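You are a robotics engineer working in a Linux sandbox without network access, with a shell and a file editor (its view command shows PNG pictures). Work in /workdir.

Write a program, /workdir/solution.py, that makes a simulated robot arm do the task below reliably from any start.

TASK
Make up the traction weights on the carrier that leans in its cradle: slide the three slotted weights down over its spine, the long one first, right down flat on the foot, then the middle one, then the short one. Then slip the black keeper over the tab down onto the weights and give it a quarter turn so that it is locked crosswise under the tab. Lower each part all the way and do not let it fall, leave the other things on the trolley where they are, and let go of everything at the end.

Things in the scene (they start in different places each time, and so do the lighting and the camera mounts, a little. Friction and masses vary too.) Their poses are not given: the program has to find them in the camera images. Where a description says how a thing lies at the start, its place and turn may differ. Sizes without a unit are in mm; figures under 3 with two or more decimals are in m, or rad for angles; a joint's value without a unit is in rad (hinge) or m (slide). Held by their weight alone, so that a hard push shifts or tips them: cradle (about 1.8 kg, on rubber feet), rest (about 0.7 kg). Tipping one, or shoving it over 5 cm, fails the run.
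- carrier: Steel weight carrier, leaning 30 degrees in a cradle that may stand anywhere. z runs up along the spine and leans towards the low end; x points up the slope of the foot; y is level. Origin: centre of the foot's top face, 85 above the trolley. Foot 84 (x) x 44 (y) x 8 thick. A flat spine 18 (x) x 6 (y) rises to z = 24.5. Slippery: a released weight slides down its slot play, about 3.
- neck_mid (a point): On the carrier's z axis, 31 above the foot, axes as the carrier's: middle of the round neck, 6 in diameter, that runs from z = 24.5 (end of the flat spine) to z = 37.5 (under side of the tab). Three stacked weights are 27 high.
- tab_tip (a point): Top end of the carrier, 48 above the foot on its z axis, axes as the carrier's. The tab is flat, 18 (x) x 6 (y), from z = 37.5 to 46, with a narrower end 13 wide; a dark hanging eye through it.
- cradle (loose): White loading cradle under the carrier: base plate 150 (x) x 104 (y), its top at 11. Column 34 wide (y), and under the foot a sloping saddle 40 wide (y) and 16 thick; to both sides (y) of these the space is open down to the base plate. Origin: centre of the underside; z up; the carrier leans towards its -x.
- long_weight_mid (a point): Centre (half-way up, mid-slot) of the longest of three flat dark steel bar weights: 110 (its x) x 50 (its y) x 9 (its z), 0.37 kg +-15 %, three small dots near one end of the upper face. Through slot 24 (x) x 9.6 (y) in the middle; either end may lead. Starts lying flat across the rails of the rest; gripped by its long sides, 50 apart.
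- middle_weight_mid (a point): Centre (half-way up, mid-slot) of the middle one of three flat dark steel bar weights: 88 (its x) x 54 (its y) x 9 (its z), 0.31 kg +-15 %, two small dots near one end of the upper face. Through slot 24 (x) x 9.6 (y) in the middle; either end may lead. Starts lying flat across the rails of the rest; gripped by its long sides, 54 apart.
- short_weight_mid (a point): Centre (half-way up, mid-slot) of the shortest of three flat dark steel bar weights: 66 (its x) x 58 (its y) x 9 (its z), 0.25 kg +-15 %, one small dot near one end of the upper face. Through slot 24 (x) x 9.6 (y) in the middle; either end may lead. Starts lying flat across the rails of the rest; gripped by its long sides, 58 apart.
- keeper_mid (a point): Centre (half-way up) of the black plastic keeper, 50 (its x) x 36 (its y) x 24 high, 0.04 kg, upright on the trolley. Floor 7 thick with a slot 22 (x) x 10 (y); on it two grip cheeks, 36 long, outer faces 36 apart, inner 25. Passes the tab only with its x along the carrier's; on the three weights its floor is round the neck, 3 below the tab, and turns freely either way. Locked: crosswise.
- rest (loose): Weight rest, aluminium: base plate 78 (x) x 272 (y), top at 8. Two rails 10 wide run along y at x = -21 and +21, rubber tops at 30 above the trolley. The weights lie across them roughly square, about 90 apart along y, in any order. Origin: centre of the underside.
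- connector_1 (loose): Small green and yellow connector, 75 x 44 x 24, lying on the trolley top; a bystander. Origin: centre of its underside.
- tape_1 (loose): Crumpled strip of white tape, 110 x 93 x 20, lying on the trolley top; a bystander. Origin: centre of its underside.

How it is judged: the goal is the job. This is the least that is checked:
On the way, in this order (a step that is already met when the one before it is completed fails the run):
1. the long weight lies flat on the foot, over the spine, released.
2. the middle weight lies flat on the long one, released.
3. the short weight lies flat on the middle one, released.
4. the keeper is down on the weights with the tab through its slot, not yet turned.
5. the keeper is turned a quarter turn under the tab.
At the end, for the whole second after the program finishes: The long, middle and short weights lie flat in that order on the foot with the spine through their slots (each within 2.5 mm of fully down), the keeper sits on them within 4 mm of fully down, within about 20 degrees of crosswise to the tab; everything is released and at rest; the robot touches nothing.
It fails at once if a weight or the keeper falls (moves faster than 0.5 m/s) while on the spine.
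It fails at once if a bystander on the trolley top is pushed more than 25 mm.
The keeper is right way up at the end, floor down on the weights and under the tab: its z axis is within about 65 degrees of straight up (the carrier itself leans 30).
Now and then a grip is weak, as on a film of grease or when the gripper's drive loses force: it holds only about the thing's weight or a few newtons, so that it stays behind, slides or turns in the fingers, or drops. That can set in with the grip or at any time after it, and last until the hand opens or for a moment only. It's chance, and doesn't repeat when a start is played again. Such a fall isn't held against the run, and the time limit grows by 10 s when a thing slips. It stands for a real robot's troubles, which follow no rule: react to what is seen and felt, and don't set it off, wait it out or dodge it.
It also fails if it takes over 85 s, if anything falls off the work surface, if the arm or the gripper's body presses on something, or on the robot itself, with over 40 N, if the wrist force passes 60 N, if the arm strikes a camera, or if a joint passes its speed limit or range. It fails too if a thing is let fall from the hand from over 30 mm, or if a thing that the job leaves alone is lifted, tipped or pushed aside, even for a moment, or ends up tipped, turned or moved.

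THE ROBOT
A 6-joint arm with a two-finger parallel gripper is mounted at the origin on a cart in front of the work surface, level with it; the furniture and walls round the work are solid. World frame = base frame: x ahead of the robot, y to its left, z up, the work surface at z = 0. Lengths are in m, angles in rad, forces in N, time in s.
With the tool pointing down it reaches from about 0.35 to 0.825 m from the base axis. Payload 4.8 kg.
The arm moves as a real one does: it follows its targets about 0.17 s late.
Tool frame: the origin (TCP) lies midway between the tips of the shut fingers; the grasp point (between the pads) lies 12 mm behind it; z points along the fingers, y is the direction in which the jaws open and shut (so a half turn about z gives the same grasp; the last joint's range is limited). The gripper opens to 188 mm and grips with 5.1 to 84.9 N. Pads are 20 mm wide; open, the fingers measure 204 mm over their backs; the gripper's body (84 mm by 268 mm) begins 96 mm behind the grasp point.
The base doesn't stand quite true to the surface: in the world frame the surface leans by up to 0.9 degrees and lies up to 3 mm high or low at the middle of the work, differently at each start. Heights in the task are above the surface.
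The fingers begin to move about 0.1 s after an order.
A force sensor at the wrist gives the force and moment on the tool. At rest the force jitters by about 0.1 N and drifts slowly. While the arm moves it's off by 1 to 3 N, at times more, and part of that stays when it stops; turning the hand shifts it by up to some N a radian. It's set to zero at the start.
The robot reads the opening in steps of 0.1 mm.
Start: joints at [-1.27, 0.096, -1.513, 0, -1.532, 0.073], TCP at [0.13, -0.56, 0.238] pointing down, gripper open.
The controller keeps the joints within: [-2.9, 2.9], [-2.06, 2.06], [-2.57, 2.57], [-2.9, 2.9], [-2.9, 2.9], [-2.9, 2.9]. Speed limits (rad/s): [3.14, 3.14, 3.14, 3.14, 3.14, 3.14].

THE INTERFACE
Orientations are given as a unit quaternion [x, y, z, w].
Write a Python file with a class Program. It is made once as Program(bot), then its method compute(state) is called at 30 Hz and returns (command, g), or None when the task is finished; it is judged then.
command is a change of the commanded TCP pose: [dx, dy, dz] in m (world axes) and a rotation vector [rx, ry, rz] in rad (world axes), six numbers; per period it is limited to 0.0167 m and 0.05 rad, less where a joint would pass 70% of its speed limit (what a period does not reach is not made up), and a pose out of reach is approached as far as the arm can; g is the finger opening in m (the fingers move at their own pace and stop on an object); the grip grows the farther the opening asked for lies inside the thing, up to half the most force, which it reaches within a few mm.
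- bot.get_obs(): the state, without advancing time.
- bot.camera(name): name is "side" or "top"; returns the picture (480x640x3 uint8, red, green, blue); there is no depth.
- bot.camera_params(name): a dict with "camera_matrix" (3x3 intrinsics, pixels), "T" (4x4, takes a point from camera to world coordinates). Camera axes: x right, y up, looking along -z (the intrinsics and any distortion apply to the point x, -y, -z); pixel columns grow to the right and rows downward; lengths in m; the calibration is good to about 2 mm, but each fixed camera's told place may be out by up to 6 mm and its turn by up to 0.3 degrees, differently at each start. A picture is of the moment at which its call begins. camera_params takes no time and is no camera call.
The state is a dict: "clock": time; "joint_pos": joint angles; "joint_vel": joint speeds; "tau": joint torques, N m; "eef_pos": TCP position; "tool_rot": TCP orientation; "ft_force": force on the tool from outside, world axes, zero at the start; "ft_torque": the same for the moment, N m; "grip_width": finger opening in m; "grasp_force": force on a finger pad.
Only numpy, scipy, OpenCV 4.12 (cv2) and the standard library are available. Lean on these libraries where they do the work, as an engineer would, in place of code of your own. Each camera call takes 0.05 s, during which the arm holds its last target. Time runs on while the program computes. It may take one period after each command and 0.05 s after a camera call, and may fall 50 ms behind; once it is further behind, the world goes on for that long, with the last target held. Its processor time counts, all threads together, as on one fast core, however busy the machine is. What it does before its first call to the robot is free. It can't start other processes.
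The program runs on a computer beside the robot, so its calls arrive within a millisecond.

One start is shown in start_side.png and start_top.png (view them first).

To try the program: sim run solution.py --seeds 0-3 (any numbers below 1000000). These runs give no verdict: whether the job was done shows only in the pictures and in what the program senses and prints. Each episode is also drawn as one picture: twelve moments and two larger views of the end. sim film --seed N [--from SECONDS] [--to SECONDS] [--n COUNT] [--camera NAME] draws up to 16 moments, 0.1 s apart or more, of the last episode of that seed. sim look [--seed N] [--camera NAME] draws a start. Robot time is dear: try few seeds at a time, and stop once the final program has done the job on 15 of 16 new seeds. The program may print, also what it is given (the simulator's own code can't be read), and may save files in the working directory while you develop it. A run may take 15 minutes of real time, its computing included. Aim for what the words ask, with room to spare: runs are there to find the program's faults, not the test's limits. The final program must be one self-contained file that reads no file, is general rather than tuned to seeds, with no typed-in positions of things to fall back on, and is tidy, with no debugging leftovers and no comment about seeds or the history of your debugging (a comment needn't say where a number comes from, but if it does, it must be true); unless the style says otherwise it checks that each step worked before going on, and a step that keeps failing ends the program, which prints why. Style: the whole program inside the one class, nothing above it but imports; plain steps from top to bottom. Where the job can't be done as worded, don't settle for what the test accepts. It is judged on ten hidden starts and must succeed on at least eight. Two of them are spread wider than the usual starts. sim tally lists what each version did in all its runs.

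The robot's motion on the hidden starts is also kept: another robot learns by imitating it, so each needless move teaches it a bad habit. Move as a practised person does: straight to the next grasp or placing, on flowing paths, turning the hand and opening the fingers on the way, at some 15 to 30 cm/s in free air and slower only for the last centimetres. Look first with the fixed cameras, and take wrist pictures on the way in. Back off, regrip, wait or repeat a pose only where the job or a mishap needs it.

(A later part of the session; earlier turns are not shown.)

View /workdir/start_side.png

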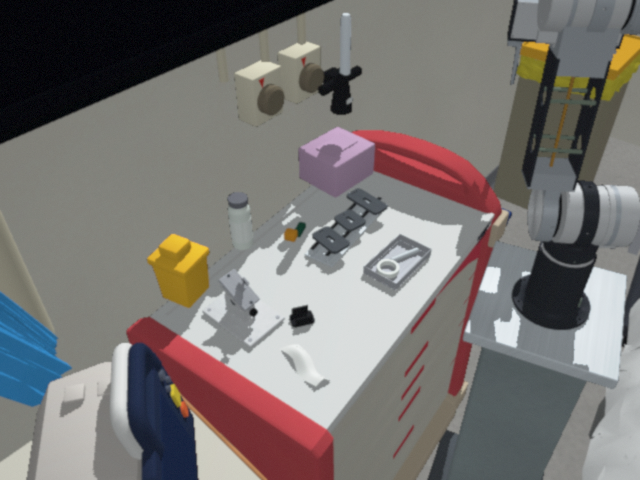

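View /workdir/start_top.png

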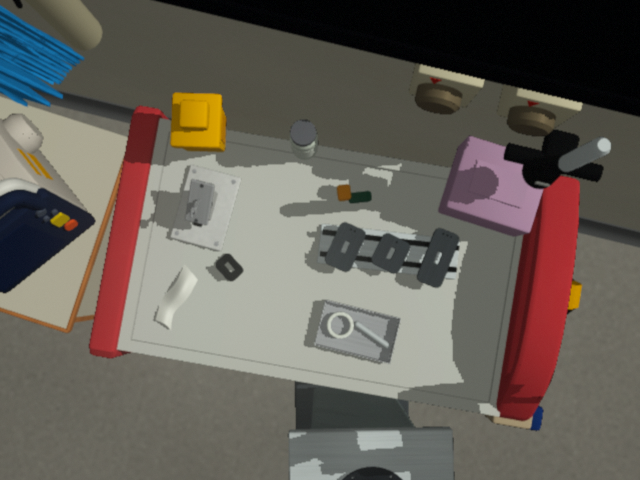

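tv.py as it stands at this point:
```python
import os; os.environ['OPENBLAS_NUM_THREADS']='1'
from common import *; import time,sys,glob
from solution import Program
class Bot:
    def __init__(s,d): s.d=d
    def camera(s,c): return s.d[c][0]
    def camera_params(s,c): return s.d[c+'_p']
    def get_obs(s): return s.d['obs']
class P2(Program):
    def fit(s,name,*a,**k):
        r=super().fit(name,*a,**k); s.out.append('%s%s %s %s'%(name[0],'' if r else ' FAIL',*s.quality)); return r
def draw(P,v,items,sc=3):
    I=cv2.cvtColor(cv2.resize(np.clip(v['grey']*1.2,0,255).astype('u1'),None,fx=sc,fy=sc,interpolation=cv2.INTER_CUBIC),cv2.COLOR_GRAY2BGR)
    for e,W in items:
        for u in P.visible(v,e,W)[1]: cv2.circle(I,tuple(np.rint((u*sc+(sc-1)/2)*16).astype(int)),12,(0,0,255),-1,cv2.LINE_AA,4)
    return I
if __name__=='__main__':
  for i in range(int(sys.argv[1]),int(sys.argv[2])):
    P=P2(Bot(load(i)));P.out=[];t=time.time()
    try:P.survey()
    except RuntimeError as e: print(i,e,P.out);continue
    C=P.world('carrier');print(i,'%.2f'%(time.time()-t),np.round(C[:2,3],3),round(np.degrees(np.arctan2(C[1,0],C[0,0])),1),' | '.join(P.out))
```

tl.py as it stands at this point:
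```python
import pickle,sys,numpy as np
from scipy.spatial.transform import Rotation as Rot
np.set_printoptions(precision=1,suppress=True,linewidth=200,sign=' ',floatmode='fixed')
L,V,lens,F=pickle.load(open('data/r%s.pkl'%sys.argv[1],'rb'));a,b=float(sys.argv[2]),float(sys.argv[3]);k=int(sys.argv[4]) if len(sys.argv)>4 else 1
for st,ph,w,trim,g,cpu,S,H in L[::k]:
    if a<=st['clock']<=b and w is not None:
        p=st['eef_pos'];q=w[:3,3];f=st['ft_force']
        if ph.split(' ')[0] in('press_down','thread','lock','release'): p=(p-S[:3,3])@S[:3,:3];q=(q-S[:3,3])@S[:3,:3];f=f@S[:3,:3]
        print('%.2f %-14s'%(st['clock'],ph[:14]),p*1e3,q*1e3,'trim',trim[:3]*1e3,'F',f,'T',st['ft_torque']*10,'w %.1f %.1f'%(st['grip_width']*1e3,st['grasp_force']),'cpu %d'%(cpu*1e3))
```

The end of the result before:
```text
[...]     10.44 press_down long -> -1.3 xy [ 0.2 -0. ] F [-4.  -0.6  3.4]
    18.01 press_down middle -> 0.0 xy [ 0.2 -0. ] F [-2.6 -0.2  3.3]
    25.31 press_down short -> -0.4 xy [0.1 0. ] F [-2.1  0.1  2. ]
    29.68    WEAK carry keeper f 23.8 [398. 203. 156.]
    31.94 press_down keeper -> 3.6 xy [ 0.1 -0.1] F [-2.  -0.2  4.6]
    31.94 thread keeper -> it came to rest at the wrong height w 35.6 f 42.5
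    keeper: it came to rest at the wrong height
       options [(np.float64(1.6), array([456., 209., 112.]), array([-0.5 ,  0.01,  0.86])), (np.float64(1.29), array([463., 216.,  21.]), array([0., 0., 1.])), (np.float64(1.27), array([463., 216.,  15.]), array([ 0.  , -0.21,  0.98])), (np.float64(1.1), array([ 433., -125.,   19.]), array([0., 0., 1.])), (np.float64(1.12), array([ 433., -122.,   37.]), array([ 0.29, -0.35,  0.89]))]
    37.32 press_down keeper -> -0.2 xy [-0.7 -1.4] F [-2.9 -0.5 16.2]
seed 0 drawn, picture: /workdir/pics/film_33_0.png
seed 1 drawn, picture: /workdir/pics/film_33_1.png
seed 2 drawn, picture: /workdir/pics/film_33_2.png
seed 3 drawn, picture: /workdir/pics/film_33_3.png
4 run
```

View /workdir/pics/film_33_3.png

```bash
cd /workdir; python3 tl.py 3 27.8 32.3 3; echo;python3 tl.py 3 35.5 41 4; echo; python3 tl.py 0 31.3 35 3; python3 tl.py 2 22.2 26 3
cat > ends.py <<'E'
from tv import *
o=[]
for i in sys.argv[1:]:
    L,V,lens,F=pickle.load(open('data/r%s.pkl'%i,'rb'));S=L[-1][6]
    for t,ph,c,g,tool,gap,pose,_ in V[-2:]:
        u,v=proj(dict(T=pose[c],camera_matrix=lens[c]),S[:3,3]+S[:3,2]*.02).astype(int)
        I=cv2.resize(np.clip(255*(g[v-36:v+36,u-36:u+36]/200.)**.7,0,255).astype('u1'),(320,320),interpolation=cv2.INTER_CUBIC);cv2.putText(I,i,(5,20),0,.7,255,2);o.append(I)
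while len(o)%6:o.append(o[0]*0)
cv2.imwrite('z1.png',cv2.vconcat([cv2.hconcat(o[i:i+6]) for i in range(0,len(o),6)]))
E
python3 ends.py 0 1 2 3
```

View /workdir/z1.png

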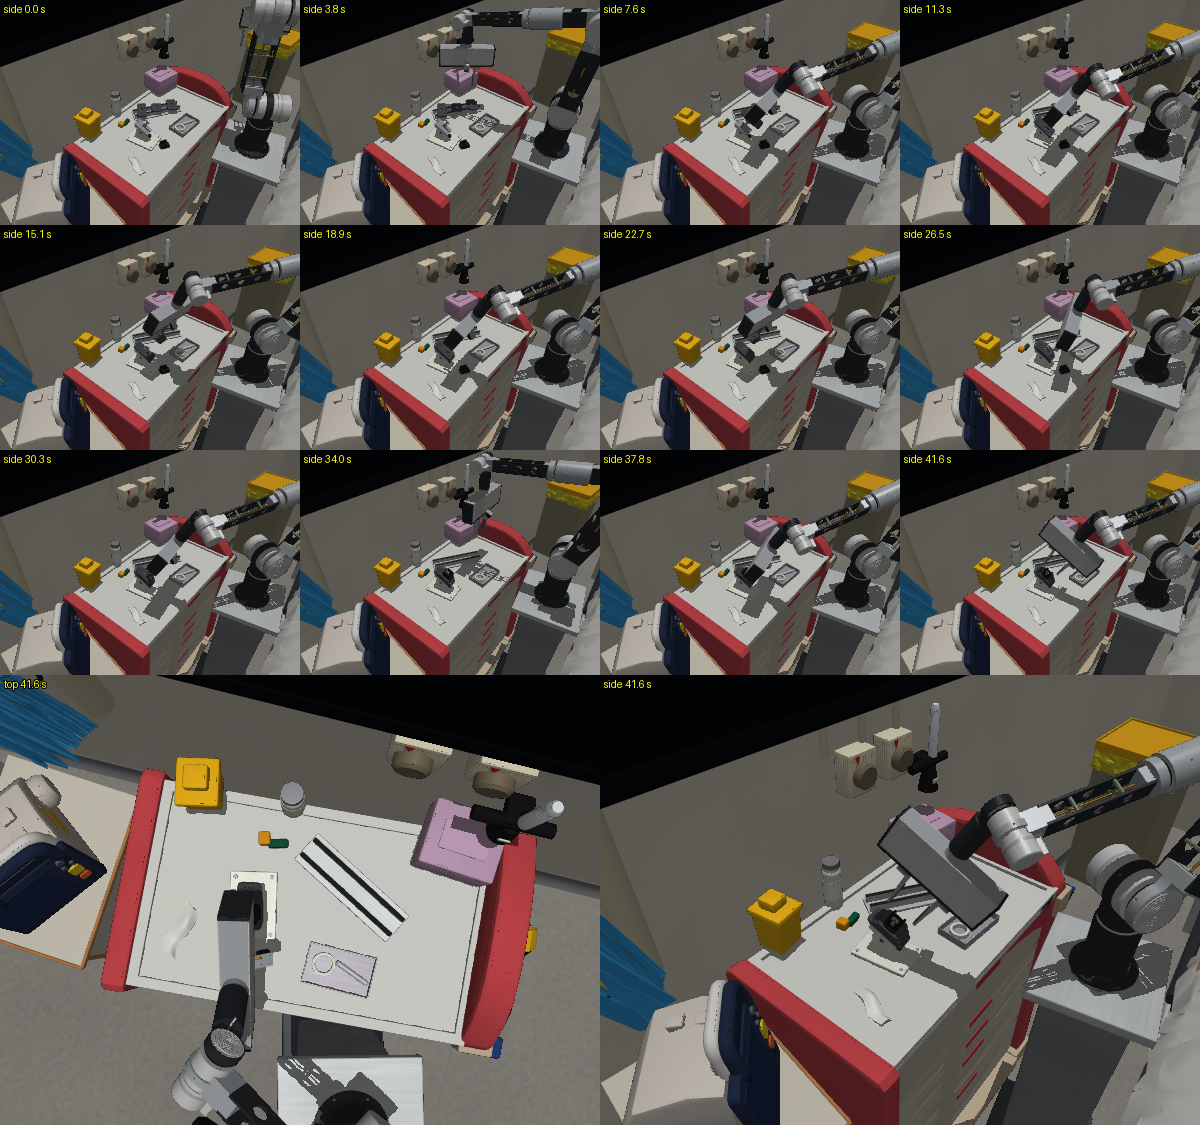

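```text
27.81 pick keeper    [ 376.0  199.9   22.6] [ 373.8  200.3   13.6] trim [ 0.1  0.1 -0.9] F [ 0.1 -1.0 -0.4] T [ 0.2 -0.1  0.1] w 58.0 0.0 cpu 0
27.91 pick keeper    [ 375.5  199.7   17.7] [ 373.9  200.3   10.9] trim [ 0.1  0.1 -0.9] F [ 0.3  0.2 -0.9] T [ 0.1 -0.2  0.0] w 58.0 0.0 cpu 0
28.01 pick keeper    [ 375.1  199.6   13.9] [ 373.9  200.4    9.1] trim [ 0.0  0.1 -0.9] F [-0.1 -0.2 -1.0] T [ 0.3  0.0 -0.1] w 58.0 0.0 cpu 0
28.11 pick keeper    [ 374.7  199.6   11.0] [ 373.9  200.4    8.5] trim [-0.1  0.2 -0.9] F [-0.2 -0.3 -0.7] T [ 0.2  0.1  0.1] w 58.0 0.0 cpu 0
28.21 pick keeper    [ 374.3  199.9    9.2] [ 373.9  200.4    8.5] trim [-0.1  0.3 -0.9] F [-0.1 -0.4 -0.6] T [ 0.2 -0.2  0.0] w 58.0 0.0 cpu 1
28.31 pick keeper    [ 374.1  200.2    8.5] [ 373.9  200.4    8.5] trim [-0.2  0.3 -1.0] F [ 0.1 -0.3 -0.4] T [-0.1 -0.4  0.0] w 58.0 0.0 cpu 0
28.41 pick keeper    [ 373.8  200.5    8.2] [ 373.9  200.4    8.5] trim [-0.2  0.3 -0.9] F [ 0.1 -0.2 -0.4] T [ 0.1 -0.3  0.0] w 49.8 0.0 cpu 0
28.51 carry keeper   [ 373.7  200.6    8.1] [ 373.9  200.4    9.1] trim [-0.1  0.3 -0.9] F [ 0.2 -0.1 -0.2] T [-0.2 -0.4  0.1] w 35.7 42.4 cpu 0
28.61 carry keeper   [ 373.7  200.6    8.1] [ 373.9  200.4   18.5] trim [-0.1  0.2 -0.9] F [ 0.2 -0.3 -0.3] T [-0.0 -0.2  0.0] w 35.7 42.4 cpu 0
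28.71 carry keeper   [ 372.3  199.7    8.4] [ 373.9  200.4   37.7] trim [-0.1  0.2 -0.9] F [ 0.6  0.6 -2.3] T [ 0.5 -1.0  0.1] w 35.7 42.4 cpu 0
28.81 carry keeper   [ 368.3  197.0   17.2] [ 373.9  200.4   63.8] trim [-0.1  0.2 -0.9] F [-0.7 -0.6 -2.3] T [-0.0  0.1  0.0] w 35.7 42.4 cpu 0
28.91 carry keeper   [ 368.7  197.4   36.7] [ 373.9  200.4   92.9] trim [-0.1  0.2 -0.9] F [-0.5  0.3 -2.6] T [ 0.3 -0.1  0.0] w 35.7 42.4 cpu 1
29.01 carry keeper   [ 371.6  199.4   61.7] [ 374.4  200.4  120.5] trim [-0.1  0.2 -0.9] F [ 2.8  0.3 -2.5] T [ 1.2 -1.8  0.0] w 35.7 42.4 cpu 0
29.11 carry keeper   [ 372.3  199.8   89.4] [ 376.9  200.7  142.4] trim [-0.1  0.2 -0.9] F [ 0.6 -0.7 -0.7] T [ 0.3 -0.1  0.0] w 35.7 42.4 cpu 1
29.21 carry keeper   [ 373.6  200.7  115.3] [ 381.4  201.3  155.3] trim [-0.1  0.2 -0.9] F [-0.8 -0.7 -0.4] T [ 0.0 -0.2  0.1] w 35.7 42.4 cpu 0
29.31 carry keeper   [ 376.1  201.8  135.5] [ 387.7  202.1  157.9] trim [-0.1  0.2 -0.9] F [ 0.1  0.3  2.4] T [ 0.0  0.2  0.1] w 35.7 42.4 cpu 1
29.41 carry keeper   [ 379.1  201.4  149.3] [ 395.2  203.1  157.9] trim [-0.1  0.2 -0.9] F [ 0.4  0.1  2.5] T [ 0.1  0.3  0.1] w 35.7 42.4 cpu 1
29.51 carry keeper   [ 385.1  201.8  154.5] [ 403.5  204.1  157.9] trim [-0.1  0.2 -0.9] F [-1.0 -0.8 -0.3] T [-0.4  1.3  0.0] w 35.7 42.4 cpu 0
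29.61 carry keeper   [ 392.2  202.3  155.6] [ 412.0  205.2  157.9] trim [-0.1  0.2 -0.9] F [-0.2  0.5 -0.8] T [-0.5  2.1 -0.1] w 35.7 42.4 cpu 0
29.71 carry keeper   [ 400.2  202.8  155.6] [ 420.2  206.3  157.9] trim [-0.1  0.2 -0.9] F [ 0.2 -0.4 -0.8] T [-0.6  3.0  0.1] w 36.0 7.6 cpu 1
29.81 carry keeper   [ 408.5  203.4  155.4] [ 427.6  207.2  157.9] trim [-0.1  0.2 -0.9] F [-0.6 -0.2 -1.8] T [-0.6  3.9 -0.1] w 35.6 42.4 cpu 1
29.91 carry keeper   [ 416.5  204.0  155.2] [ 433.6  208.0  157.9] trim [-0.1  0.2 -0.9] F [ 2.2 -1.3 -0.2] T [-0.5  4.8 -0.0] w 35.6 42.4 cpu 0
30.01 carry keeper   [ 423.6  204.7  155.0] [ 437.8  208.5  157.9] trim [-0.1  0.2 -0.9] F [-0.4 -0.1 -0.2] T [-0.0  5.5 -0.0] w 35.6 42.4 cpu 0
30.11 carry keeper   [ 429.4  205.5  155.0] [ 440.0  208.8  157.9] trim [-0.1  0.2 -0.9] F [ 0.1  0.0 -0.5] T [ 0.1  6.0 -0.1] w 35.6 42.4 cpu 1
30.31 carry keeper   [ 434.5  208.8  155.1] [ 440.3  208.8  157.9] trim [-0.1  0.2 -0.9] F [-0.5 -0.6 -1.0] T [ 0.6  6.7  0.1] w 35.6 42.5 cpu 2
30.41 thread keeper  [-5.0  1.3 86.9] [-0.0 -0.0 85.2] trim [-0.1  0.2 -0.9] F [-0.5 -0.5 -0.9] T [ 0.7  6.7  0.2] w 35.6 42.4 cpu 0
30.51 thread keeper  [-3.4  1.4 86.5] [-0.2  0.0 81.7] trim [-0.1  0.2 -0.9] F [-0.9 -0.2 -1.0] T [ 0.4  6.8  0.1] w 35.6 42.5 cpu 0
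30.61 thread keeper  [-2.0  2.4 85.8] [-0.5  0.0 77.7] trim [ 0.0  0.1 -0.8] F [-0.8 -0.2 -0.3] T [ 0.8  7.1  0.2] w 35.6 42.5 cpu 1
30.71 press_down kee [-0.9  2.1 83.0] [-0.6  0.1 72.1] trim [ 0.1 -0.1 -0.9] F [ 0.3 -0.1  0.0] T [ 0.4  6.7  0.1] w 35.6 42.4 cpu 0
30.81 press_down kee [-0.9  1.3 77.9] [-0.7  0.1 68.8] trim [ 0.2 -0.2 -1.0] F [-0.5  0.4  0.2] T [ 0.4  6.8  0.0] w 35.6 42.5 cpu 0
30.91 press_down kee [-1.0  0.4 72.8] [-0.7  0.1 65.8] trim [ 0.2 -0.2 -1.0] F [-0.3 -0.5 -0.4] T [ 0.3  6.9  0.0] w 35.6 42.5 cpu 1
31.01 press_down kee [-0.9 -0.1 68.8] [-0.7  0.1 62.8] trim [ 0.3 -0.2 -1.0] F [-0.3  0.3 -0.7] T [ 0.4  6.8  0.0] w 35.6 42.5 cpu 0
31.11 press_down kee [-0.8 -0.3 65.4] [-0.7  0.1 59.8] trim [ 0.3 -0.2 -1.0] F [ 0.0 -0.1 -0.9] T [ 0.2  6.9 -0.1] w 35.6 42.4 cpu 0
31.21 press_down kee [-0.8 -0.3 62.2] [-0.7  0.1 56.8] trim [ 0.3 -0.1 -1.0] F [-0.3  0.3 -0.3] T [ 0.4  6.8  0.2] w 35.6 42.5 cpu 0
31.31 press_down kee [-0.8 -0.3 59.2] [-0.7  0.1 53.8] trim [ 0.3 -0.1 -0.9] F [-0.5  0.1 -0.6] T [ 0.3  6.8 -0.0] w 35.6 42.4 cpu 0
31.41 press_down kee [-0.8 -0.3 56.2] [-0.7  0.1 50.8] trim [ 0.3 -0.1 -0.9] F [-0.4  0.3 -0.5] T [ 0.3  6.8 -0.1] w 35.6 42.5 cpu 0
31.51 press_down kee [-0.8 -0.2 53.2] [-0.7  0.1 47.8] trim [ 0.3 -0.1 -0.9] F [-0.4  0.7 -0.8] T [ 0.4  6.8  0.0] w 35.6 42.4 cpu 0
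31.61 press_down kee [-0.8 -0.2 50.2] [-0.7  0.1 44.8] trim [ 0.3 -0.0 -0.9] F [-0.5  0.0 -0.3] T [ 0.5  6.8 -0.0] w 35.6 42.4 cpu 0
31.71 press_down kee [-0.8 -0.1 47.2] [-0.7  0.1 41.9] trim [ 0.3 -0.0 -0.8] F [-0.4 -0.3 -0.4] T [ 0.4  6.8 -0.0] w 35.6 42.5 cpu 1
31.81 press_down kee [-0.8 -0.1 44.3] [-0.7  0.1 40.0] trim [ 0.3 -0.0 -0.8] F [-0.5 -0.2 -0.5] T [ 0.3  6.8 -0.0] w 35.6 42.4 cpu 0
31.91 press_down kee [-0.8 -0.1 41.7] [-0.7  0.1 38.7] trim [ 0.3  0.0 -0.8] F [-1.4  0.2  1.7] T [ 0.4  7.9  0.0] w 35.6 42.5 cpu 0
32.01 release keeper [  0.2   0.4  41.0] [-0.6  0.0 41.4] trim [ 0.3  0.0 -0.9] F [-2.8  0.0 15.3] T [-1.1 10.0 -0.9] w 35.6 42.5 cpu 0
32.11 release keeper [-0.8 -0.6 39.9] [-0.6  0.0 41.4] trim [ 0.3  0.0 -1.0] F [-1.8 -1.7 -1.2] T [-0.9  8.1 -0.6] w 43.8 0.0 cpu 0
32.21 release keeper [-0.4 -0.7 39.9] [-0.6  0.0 44.3] trim [ 0.2  0.1 -0.9] F [-1.1  0.5 -0.9] T [ 0.7  7.2  0.4] w 64.1 0.0 cpu 0

35.52 pick keeper    [ 438.4  205.4  139.3] [ 446.9  208.9  128.3] trim [ 0.1  0.1 -0.8] F [-0.5  1.1 -1.5] T [ 1.0  6.6  0.4] w 58.0 0.0 cpu 0
35.65 pick keeper    [ 443.5  209.3  132.1] [ 449.3  208.9  124.2] trim [ 0.1  0.1 -0.8] F [ 0.4 -0.3 -0.1] T [ 0.2  6.1 -0.0] w 58.0 0.0 cpu 0
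35.78 pick keeper    [ 446.6  210.8  126.9] [ 452.0  208.8  119.7] trim [ 0.1  0.1 -0.9] F [ 0.3 -0.4 -0.1] T [ 0.4  6.5  0.1] w 58.0 0.0 cpu 0
35.92 pick keeper    [ 449.8  210.2  121.9] [ 454.4  208.8  115.6] trim [ 0.3 -0.1 -0.9] F [-0.2  0.8 -0.2] T [ 0.3  6.5  0.1] w 58.0 0.0 cpu 0
36.05 pick keeper    [ 452.8  209.2  117.3] [ 456.1  208.7  112.6] trim [ 0.4 -0.2 -0.9] F [-0.0 -0.2 -0.2] T [ 0.3  6.4 -0.1] w 58.0 0.0 cpu 0
36.18 pick keeper    [ 455.2  208.6  113.7] [ 456.9  208.7  111.2] trim [ 0.4 -0.2 -0.9] F [-0.1  0.6 -0.3] T [ 0.5  6.4  0.0] w 58.0 0.0 cpu 0
36.32 pick keeper    [ 456.6  208.3  111.5] [ 457.0  208.7  111.2] trim [ 0.5 -0.2 -0.9] F [ 0.1  0.1 -0.5] T [ 0.3  6.4 -0.1] w 58.0 0.0 cpu 0
36.45 pick keeper    [ 457.1  208.3  110.9] [ 457.0  208.7  111.2] trim [ 0.4 -0.1 -0.9] F [-0.3 -0.0 -0.1] T [ 0.4  6.4  0.1] w 55.2 0.0 cpu 0
36.58 thread keeper  [-8.9 -0.2 37.5] [-8.9  0.1 37.9] trim [ 0.4 -0.1 -0.9] F [-0.3  0.0  0.3] T [ 0.4  6.3  0.1] w 35.7 42.4 cpu 0
36.72 thread keeper  [-8.9 -0.2 37.5] [-6.2  0.1 38.2] trim [ 0.4 -0.0 -0.8] F [-0.4  0.0  1.3] T [ 0.2  6.6 -0.2] w 35.7 42.4 cpu 0
36.85 thread keeper  [-8.4 -0.5 37.3] [-2.2  0.0 38.7] trim [ 0.4  0.0 -0.7] F [-4.2  1.1 14.1] T [  3.2  13.5   1.5] w 35.7 42.4 cpu 0
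36.98 thread keeper  [-5.0 -1.2 37.4] [  0.1   0.0  38.9] trim [ 0.4  0.1 -0.6] F [-2.1  0.3  9.8] T [  2.2  11.0   1.2] w 35.7 42.4 cpu 0
37.12 press_down kee [-2.5 -1.5 37.5] [ 0.1 -0.0 37.9] trim [ 0.5  0.3 -0.4] F [-1.1  0.3  7.4] T [  1.8  10.1   0.9] w 35.7 42.4 cpu 0
37.25 press_down kee [-1.1 -1.5 37.4] [ 0.1 -0.0 36.5] trim [ 0.6  0.5 -0.1] F [-2.5 -0.2 13.1] T [  0.9  12.2   0.3] w 35.7 42.4 cpu 0
37.38 lock           [-0.0 -1.2 37.4] [-0.5 -1.3 37.4] trim [ 0.7  0.6 -0.1] F [-3.4 -1.0 20.4] T [-0.5 15.2 -0.7] w 35.7 42.4 cpu 0
37.52 lock           [ 0.1 -1.1 37.4] [-0.5 -1.3 37.4] trim [ 0.7  0.7 -0.1] F [-1.7 -0.7 18.3] T [ 0.0 12.1 -0.6] w 35.7 42.4 cpu 0
37.65 lock           [ 0.3 -1.0 37.4] [-0.4 -1.3 37.4] trim [ 0.7  0.7 -0.1] F [ 0.3 -0.5 16.0] T [ 1.2  8.0 -0.2] w 35.7 42.4 cpu 0
37.78 lock           [ 0.3 -1.0 37.4] [-0.2 -1.2 37.5] trim [ 0.7  0.7 -0.1] F [ 0.0 -0.3 16.1] T [ 0.9  7.5 -0.3] w 35.7 42.4 cpu 0
37.92 lock           [ 0.3 -1.0 37.4] [-0.0 -1.1 37.5] trim [ 0.7  0.7 -0.1] F [-0.4  0.3 14.8] T [ 0.4  7.6 -0.7] w 35.7 42.4 cpu 1
38.05 lock           [ 0.3 -1.1 37.4] [ 0.2 -1.1 37.6] trim [ 0.7  0.7 -0.1] F [ 0.3 -0.4 15.9] T [-0.5  7.3 -1.0] w 35.7 42.4 cpu 0
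38.18 lock           [ 0.3 -1.1 37.4] [ 0.4 -1.0 37.6] trim [ 0.7  0.7 -0.1] F [-0.7 -0.5 15.8] T [-0.9  7.4 -1.3] w 35.7 42.4 cpu 0
38.32 lock           [ 0.4 -0.9 37.4] [ 0.6 -0.9 37.7] trim [ 0.7  0.7 -0.1] F [-1.0  0.1 16.6] T [-1.6  7.8 -1.9] w 35.7 42.4 cpu 0
38.45 lock           [ 0.5 -0.8 37.4] [ 0.8 -0.8 37.8] trim [ 0.7  0.7 -0.1] F [-1.7  0.0 17.1] T [-1.9  7.6 -1.9] w 35.7 42.4 cpu 0
38.58 lock           [ 0.6 -0.7 37.4] [ 1.0 -0.7 37.8] trim [ 0.7  0.7 -0.1] F [-0.3 -0.5 17.1] T [-2.2  7.4 -2.0] w 35.7 42.4 cpu 1
38.72 lock           [ 0.7 -0.5 37.4] [ 1.2 -0.6 37.8] trim [ 0.7  0.7 -0.1] F [-0.9 -0.0 16.8] T [-1.9  7.8 -1.8] w 35.7 42.4 cpu 1
38.85 lock           [ 0.9 -0.6 37.4] [ 1.3 -0.6 37.9] trim [ 0.7  0.7 -0.1] F [-1.3 -0.8 18.0] T [-2.0  7.5 -2.0] w 35.7 42.4 cpu 0
38.98 lock           [ 1.1 -0.7 37.4] [ 1.3 -0.6 37.9] trim [ 0.7  0.7 -0.1] F [-1.0 -0.6 19.2] T [-1.9  7.3 -1.8] w 35.7 42.4 cpu 0
39.12 lock           [ 1.2 -0.7 37.4] [ 1.3 -0.6 37.9] trim [ 0.7  0.7 -0.1] F [-1.3 -0.2 18.1] T [-2.0  7.9 -1.9] w 35.7 42.4 cpu 0
39.25 release keeper [ 1.3 -0.7 37.4] [ 1.3 -0.6 37.9] trim [ 0.7  0.7 -0.1] F [-1.0 -0.2 17.6] T [-1.6  7.8 -1.8] w 35.7 42.4 cpu 0
39.38 release keeper [-0.3 -1.7 35.9] [ 1.3 -0.6 37.9] trim [ 0.7  0.7  0.1] F [-4.0 -1.6 -2.5] T [-0.9  9.9 -0.7] w 43.9 0.0 cpu 0
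39.52 release keeper [ 0.5 -1.7 36.1] [ 1.3 -0.6 44.5] trim [ 0.6  0.8  0.2] F [-2.0 -1.1 -1.1] T [-0.0  8.0 -0.3] w 67.1 0.0 cpu 0
39.65 release keeper [ 0.4 -3.5 38.7] [ 1.3 -0.6 66.1] trim [ 0.6  0.9  0.3] F [-0.7  1.1 -1.3] T [ 1.0  6.6  0.3] w 69.8 0.0 cpu 0
39.78                [ 457.7  203.9  130.9] [ 443.5  208.2  154.3] trim [ 0.6  0.9  0.3] F [-0.7  0.0 -1.2] T [ 0.7  6.6  0.3] w 70.0 0.0 cpu 0
39.92                [ 449.6  205.3  147.0] [ 443.2  208.2  155.0] trim [ 0.6  0.9  0.3] F [-0.6 -0.7  0.6] T [ 0.3  6.4 -0.1] w 70.0 0.0 cpu 0
40.05                [ 445.0  207.8  153.2] [ 443.2  208.2  155.0] trim [ 0.6  0.9  0.3] F [-0.5 -0.1  0.1] T [ 0.5  6.8  0.1] w 70.0 0.0 cpu 0
40.18                [ 443.5  209.0  154.6] [ 443.2  208.2  155.0] trim [ 0.5  0.8  0.4] F [-0.3 -0.3 -0.6] T [ 0.5  6.6  0.1] w 70.0 0.0 cpu 0

31.32 press_down kee [-0.2 -0.1 41.6] [-0.2 -0.0 38.6] trim [ 0.3  0.0 -0.7] F [-0.6 -0.1 -0.9] T [ 3.0  6.4  0.0] w 35.7 42.4 cpu 0
31.42 press_down kee [-0.2 -0.1 39.7] [-0.2 -0.0 37.6] trim [ 0.3  0.0 -0.7] F [-0.7 -0.5 -0.5] T [ 3.0  6.4  0.1] w 35.7 42.4 cpu 1
31.52 press_down kee [-0.2 -0.1 38.4] [-0.2 -0.0 36.6] trim [ 0.3  0.0 -0.7] F [-0.9 -0.4  0.0] T [ 3.0  6.5  0.1] w 35.7 42.4 cpu 1
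31.62 press_down kee [-0.1  0.1 37.6] [-0.2 -0.0 35.6] trim [ 0.3  0.0 -0.7] F [-1.7 -1.0  3.8] T [ 2.1  8.0 -0.9] w 35.7 42.4 cpu 0
31.72 lock           [  0.2   0.4  37.5] [  0.1   0.2  37.5] trim [ 0.3  0.0 -0.8] F [-2.4 -1.8 11.0] T [ 0.2 11.3 -2.6] w 35.7 42.4 cpu 0
31.82 lock           [  0.2   0.4  37.5] [  0.1   0.2  37.6] trim [ 0.3 -0.0 -0.9] F [-2.0 -1.6 10.6] T [ 0.7 10.6 -2.6] w 35.7 42.4 cpu 1
31.92 lock           [  0.3   0.5  37.5] [  0.1   0.2  37.6] trim [ 0.3 -0.0 -0.9] F [-1.7 -1.0  9.3] T [ 1.5  8.3 -1.6] w 35.7 42.4 cpu 0
32.02 lock           [  0.4   0.5  37.5] [  0.0   0.2  37.6] trim [ 0.3 -0.0 -0.9] F [-1.4 -0.3  9.4] T [ 2.2  7.8 -1.1] w 35.7 42.4 cpu 0
32.12 lock           [  0.5   0.5  37.5] [  0.0   0.2  37.6] trim [ 0.3 -0.0 -0.9] F [-1.4 -0.6  8.9] T [ 2.1  7.6 -1.2] w 35.7 42.4 cpu 0
32.22 lock           [  0.5   0.5  37.5] [  0.0   0.2  37.7] trim [ 0.3 -0.0 -0.9] F [-1.5 -0.7  8.6] T [ 2.0  7.6 -1.1] w 35.7 42.4 cpu 0
32.32 lock           [  0.6   0.5  37.5] [-0.0  0.2 37.7] trim [ 0.3 -0.0 -0.9] F [-1.4 -1.4  7.4] T [ 2.0  7.6 -1.1] w 35.7 42.4 cpu 0
32.42 lock           [  0.6   0.5  37.5] [-0.0  0.2 37.7] trim [ 0.3 -0.0 -0.9] F [-1.4 -1.2  9.3] T [ 2.0  7.8 -1.1] w 35.7 42.4 cpu 0
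32.52 lock           [  0.7   0.5  37.5] [-0.1  0.2 37.8] trim [ 0.3 -0.0 -0.9] F [-1.5 -1.1  8.6] T [ 1.7  7.7 -1.2] w 35.7 42.4 cpu 1
32.62 lock           [  0.8   0.5  37.5] [-0.1  0.1 37.8] trim [ 0.3 -0.0 -0.9] F [-1.2 -1.8 10.2] T [ 1.3  8.1 -1.5] w 35.7 42.4 cpu 0
32.72 lock           [  1.0   0.6  37.5] [-0.1  0.1 37.9] trim [ 0.3 -0.0 -0.9] F [-0.3 -0.7 11.7] T [ 1.8  7.6 -1.3] w 35.7 42.4 cpu 0
32.82 lock           [  1.2   0.6  37.5] [-0.2  0.1 37.9] trim [ 0.3 -0.0 -0.9] F [-0.6 -1.8 12.1] T [ 1.8  7.5 -1.3] w 35.7 42.4 cpu 0
32.92 lock           [  1.3   0.6  37.5] [-0.2  0.1 38.0] trim [ 0.3 -0.0 -0.9] F [-0.9 -1.1 11.3] T [ 2.0  7.0 -1.0] w 35.7 42.4 cpu 0
33.02 lock           [  1.5   0.7  37.5] [-0.2  0.1 38.0] trim [ 0.3 -0.0 -0.9] F [-1.0 -1.5 11.2] T [ 2.4  7.0 -0.8] w 35.7 42.4 cpu 0
33.12 lock           [  1.7   0.7  37.5] [-0.2  0.1 38.0] trim [ 0.3 -0.0 -0.9] F [-0.4 -0.3 11.2] T [ 2.5  7.2 -0.7] w 35.7 42.4 cpu 1
33.22 lock           [  1.8   0.5  37.5] [-0.2  0.1 38.0] trim [ 0.3 -0.0 -0.9] F [ 0.1 -0.1 10.6] T [ 3.1  7.1 -0.5] w 35.7 42.4 cpu 0
33.32 lock           [  1.8   0.5  37.5] [-0.2  0.1 38.0] trim [ 0.3 -0.0 -0.9] F [-0.2 -0.7 10.9] T [ 3.2  7.4 -0.5] w 35.7 42.4 cpu 0
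33.42 lock           [  1.9   0.4  37.5] [-0.2  0.1 38.0] trim [ 0.3 -0.0 -0.9] F [-0.6 -1.3 11.1] T [ 3.3  7.7 -0.5] w 35.7 42.4 cpu 0
33.52 lock           [  1.9   0.4  37.5] [-0.2  0.1 38.0] trim [ 0.3 -0.0 -0.9] F [-1.1 -1.2 11.1] T [ 3.5  7.8 -0.5] w 35.7 42.4 cpu 0
33.62 lock           [  1.9   0.5  37.5] [-0.2  0.1 38.0] trim [ 0.3 -0.0 -0.9] F [-0.8 -0.8 10.5] T [ 3.5  7.8 -0.2] w 35.7 42.4 cpu 0
33.72 lock           [  1.9   0.4  37.5] [-0.2  0.1 38.0] trim [ 0.2  0.0 -0.9] F [-0.7 -0.9 10.6] T [ 3.5  7.9 -0.3] w 35.7 42.4 cpu 0
33.82 release keeper [  1.9   0.4  37.5] [-0.2  0.1 38.0] trim [-0.0  0.1 -1.0] F [-0.6 -0.9 10.6] T [ 3.6  7.9 -0.5] w 35.7 42.4 cpu 0
33.92 release keeper [  1.9   0.4  37.5] [-0.2  0.1 38.0] trim [-0.2  0.1 -1.0] F [-0.7 -1.1 10.8] T [ 3.6  7.9 -0.4] w 35.7 42.4 cpu 1
34.02 release keeper [ 1.6 -1.2 36.3] [-0.2  0.1 38.0] trim [-0.4  0.2 -1.0] F [ 0.5 -1.7  1.1] T [ 2.2  5.6 -0.1] w 50.6 0.0 cpu 0
34.12 release keeper [ 0.9 -1.7 36.4] [-0.2  0.1 43.8] trim [-0.5  0.5 -0.9] F [-0.4 -1.6 -0.0] T [ 2.4  6.4 -0.3] w 67.1 0.0 cpu 1
34.22 release keeper [-0.6 -2.0 37.2] [-0.2  0.2 57.7] trim [-0.5  0.6 -0.8] F [-0.8 -1.6 -0.8] T [ 2.5  6.1 -0.1] w 69.7 0.0 cpu 0
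34.32                [ 484.5  229.5  123.3] [ 474.5  238.7  150.0] trim [-0.5  0.6 -0.8] F [-0.5 -1.5 -3.1] T [ 3.0  6.6 -0.1] w 70.0 0.0 cpu 0
34.42                [ 480.3  231.6  135.7] [ 471.9  239.9  155.0] trim [-0.5  0.6 -0.8] F [-1.0 -3.1  0.5] T [ 1.4  5.2 -0.4] w 70.0 0.0 cpu 0
34.52                [ 474.9  237.9  147.0] [ 471.9  239.9  155.0] trim [-0.5  0.6 -0.8] F [-0.2 -0.3  1.6] T [ 2.4  5.6 -0.0] w 70.0 0.0 cpu 0
34.62                [ 472.0  243.2  152.1] [ 471.9  239.9  155.0] trim [-0.5  0.6 -0.8] F [-0.4 -1.0  0.2] T [ 2.7  5.3  0.2] w 70.0 0.0 cpu 1
34.72                [ 471.3  243.1  153.6] [ 471.9  239.9  155.0] trim [-0.5  0.4 -0.7] F [-0.7 -0.8  0.6] T [ 2.7  6.1 -0.0] w 70.0 0.0 cpu 0
22.27 pick short     [ 399.8 -173.2   26.7] [ 400.1 -172.6   26.6] trim [ 0.1  0.4 -1.0] F [ 0.1  0.1  0.1] T [ 0.1 -0.2 -0.2] w 80.0 0.0 cpu 1
22.37 pick short     [ 400.3 -172.7   26.5] [ 400.1 -172.6   26.6] trim [ 0.1  0.4 -1.0] F [ 1.6  0.6  1.5] T [ 2.4 -2.3  0.0] w 77.3 0.8 cpu 1
22.47 pick short     [ 401.2 -170.7   26.5] [ 400.1 -172.6   26.6] trim [ 0.1  0.3 -1.0] F [-2.2 -3.6  2.6] T [ 0.4 -1.5  0.4] w 57.8 10.6 cpu 1
22.57 carry short    [ 401.4 -170.4   26.5] [ 400.1 -172.6   29.2] trim [-0.1  0.1 -1.0] F [-0.3 -0.9  1.6] T [-1.4  0.5  0.0] w 57.5 43.0 cpu 1
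22.67 carry short    [ 401.4 -170.4   26.5] [ 400.1 -172.6   36.7] trim [-0.2 -0.1 -0.9] F [-0.3 -0.6  1.7] T [-1.0  0.3 -0.0] w 57.6 32.1 cpu 0
22.77 carry short    [ 399.3 -169.2   26.9] [ 400.1 -172.6   48.5] trim [-0.2 -0.1 -0.9] F [ 0.1 -0.0 -1.2] T [ 1.1 -3.0  0.1] w 57.9 5.9 cpu 0
22.87 carry short    [ 396.6 -169.0   33.2] [ 400.2 -171.6   63.6] trim [-0.2 -0.1 -0.9] F [-0.1  0.9 -1.7] T [ 1.9 -1.2  0.0] w 57.7 5.8 cpu 0
22.97 release short  [-114.6 -477.3   27.4] [-120.2 -476.5   19.9] trim [-0.2 -0.1 -0.9] F [-1.0 -0.6  1.4] T [-0.3  0.2 -0.0] w 47.6 0.0 cpu 0
23.07 release short  [-113.7 -477.3   28.0] [-120.2 -476.5   19.9] trim [-0.2 -0.1 -0.9] F [-1.5 -0.1 -0.7] T [-0.4  0.1  0.1] w 55.0 0.0 cpu 0
23.17 release short  [-117.6 -476.7   25.1] [-119.1 -476.5   21.7] trim [-0.2 -0.1 -0.9] F [-0.2 -0.4 -0.2] T [-0.2 -0.1  0.1] w 74.7 0.0 cpu 0
23.27 release short  [-118.3 -477.0   22.6] [-113.7 -476.6   30.9] trim [-0.2 -0.1 -1.0] F [-0.3 -0.2 -0.6] T [-0.1 -0.1  0.0] w 79.4 0.0 cpu 1
23.37 release short  [-117.3 -477.2   22.2] [-105.2 -476.6   45.3] trim [-0.2 -0.1 -1.0] F [ 2.7 -0.8 -3.2] T [-1.5 -4.0 -0.2] w 79.9 0.0 cpu 0
23.47 release short  [-118.3 -475.4   31.9] [ -95.8 -476.7   61.3] trim [-0.2 -0.1 -1.0] F [-0.8 -0.0 -0.5] T [-0.0  0.2  0.1] w 80.0 0.0 cpu 0
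23.57 recover short  [ 394.6 -169.1   65.1] [ 397.6 -170.6  100.9] trim [-0.2 -0.1 -1.0] F [ 0.7  0.2  0.4] T [ 0.2 -0.3 -0.1] w 80.0 0.0 cpu 0
23.67 recover short  [ 397.4 -170.3   82.3] [ 397.7 -170.8  109.2] trim [-0.2 -0.1 -1.0] F [ 0.4 -0.2  0.7] T [-0.3 -0.2 -0.0] w 80.0 0.0 cpu 0
23.77 pick short     [ 397.6 -170.5   96.2] [ 397.8 -170.8  110.0] trim [-0.2 -0.1 -1.0] F [ 0.4  0.2  1.6] T [-0.2 -0.2 -0.0] w 80.0 0.0 cpu 25
23.92 pick short     [ 397.5 -170.6  106.1] [ 398.4 -171.3  110.0] trim [-0.2 -0.1 -1.0] F [-0.2 -0.4  0.8] T [-0.2 -0.3  0.0] w 80.0 0.0 cpu 0
24.02 pick short     [ 397.5 -170.8  107.8] [ 399.3 -172.2  110.0] trim [-0.2 -0.1 -1.0] F [ 0.1 -0.2  0.1] T [-0.1 -0.1 -0.0] w 80.0 0.0 cpu 0
24.12 pick short     [ 397.8 -171.2  108.5] [ 400.1 -172.8  109.3] trim [-0.2 -0.1 -1.0] F [ 0.5  0.3  0.1] T [-0.1 -0.3  0.1] w 80.0 0.0 cpu 0
24.22 pick short     [ 397.8 -171.9  108.8] [ 400.3 -172.8   99.8] trim [-0.2 -0.1 -1.0] F [-0.1  0.1  0.7] T [-0.1  0.2  0.1] w 80.0 0.0 cpu 0
24.32 pick short     [ 401.0 -173.3  108.8] [ 400.2 -172.6   82.7] trim [-0.2 -0.1 -1.0] F [-0.2 -0.5  1.0] T [ 0.2 -0.0  0.1] w 80.0 0.0 cpu 1
24.42 pick short     [ 403.1 -174.2  100.5] [ 400.2 -172.3   64.2] trim [-0.2 -0.1 -1.0] F [-0.5 -0.5  1.3] T [ 0.0 -0.1 -0.1] w 80.0 0.0 cpu 0
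24.52 pick short     [ 402.1 -173.9   83.6] [ 400.1 -172.1   50.9] trim [-0.2 -0.1 -1.0] F [-0.3 -0.6  0.4] T [ 0.1 -0.0  0.1] w 80.0 0.0 cpu 0
24.62 pick short     [ 401.6 -173.8   67.2] [ 400.1 -172.1   46.4] trim [-0.2 -0.1 -1.0] F [ 0.4 -0.1 -1.6] T [ 0.1 -0.0  0.2] w 80.0 0.0 cpu 0
24.72 pick short     [ 400.9 -173.6   55.4] [ 400.1 -172.0   42.9] trim [-0.2 -0.1 -1.0] F [-0.4 -0.9 -1.6] T [ 0.0  0.0  0.0] w 80.0 0.0 cpu 0
24.82 pick short     [ 400.5 -173.5   48.5] [ 400.1 -172.0   39.0] trim [-0.2 -0.1 -1.0] F [-0.3  0.4 -0.4] T [-0.2 -0.2 -0.0] w 80.0 0.0 cpu 0
24.92 pick short     [ 400.2 -173.4   43.6] [ 400.1 -171.9   35.2] trim [-0.2 -0.1 -1.0] F [ 0.2  0.2 -0.3] T [ 0.0 -0.1  0.2] w 80.0 0.0 cpu 0
25.02 pick short     [ 399.9 -173.3   39.1] [ 400.1 -171.9   31.7] trim [-0.2 -0.1 -1.0] F [ 0.1  0.6 -0.3] T [-0.0 -0.1  0.1] w 80.0 0.0 cpu 0
25.12 pick short     [ 399.6 -173.2   35.0] [ 400.1 -171.8   28.9] trim [-0.2 -0.1 -1.0] F [ 0.1  0.1 -0.1] T [-0.1  0.0  0.0] w 80.0 0.0 cpu 1
25.22 pick short     [ 399.4 -173.2   31.5] [ 400.1 -171.8   27.1] trim [-0.2 -0.0 -1.0] F [ 0.1  0.2 -0.4] T [-0.1 -0.1 -0.0] w 80.0 0.0 cpu 1
25.32 pick short     [ 399.4 -173.0   28.7] [ 400.1 -171.8   26.5] trim [-0.1  0.1 -1.0] F [-0.2 -0.0 -0.9] T [ 0.1 -0.3  0.2] w 80.0 0.0 cpu 0
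25.42 pick short     [ 399.5 -172.7   27.0] [ 400.1 -171.8   26.5] trim [-0.1  0.2 -1.0] F [-0.1  0.1 -0.2] T [-0.0 -0.2  0.0] w 80.0 0.0 cpu 0
25.52 pick short     [ 399.5 -172.6   26.7] [ 400.1 -171.8   26.5] trim [-0.0  0.3 -1.0] F [-0.9 -0.8  2.4] T [-1.1  0.5 -0.1] w 80.0 1.3 cpu 0
25.62 pick short     [ 400.9 -171.7   26.6] [ 400.1 -171.8   26.5] trim [-0.0  0.3 -1.1] F [ 1.6  2.3  1.8] T [ 3.5 -3.1 -0.2] w 71.9 0.7 cpu 1
25.72 carry short    [ 400.8 -171.8   26.5] [ 400.1 -171.8   27.7] trim [-0.1  0.3 -1.1] F [ 0.3  0.3  3.0] T [ 1.9 -1.5  0.1] w 58.1 42.2 cpu 0
25.82 carry short    [ 400.8 -171.8   26.5] [ 400.1 -171.8   33.6] trim [-0.2  0.3 -1.1] F [ 0.5  0.3  3.2] T [ 1.7 -2.1  0.9] w 58.1 42.3 cpu 1
25.92 carry short    [ 400.3 -171.6   26.6] [ 400.1 -171.8   44.1] trim [-0.2  0.3 -1.0] F [ 4.5 -1.1 -0.3] T [-0.3 -8.1 -0.1] w 58.1 41.8 cpu 0
```

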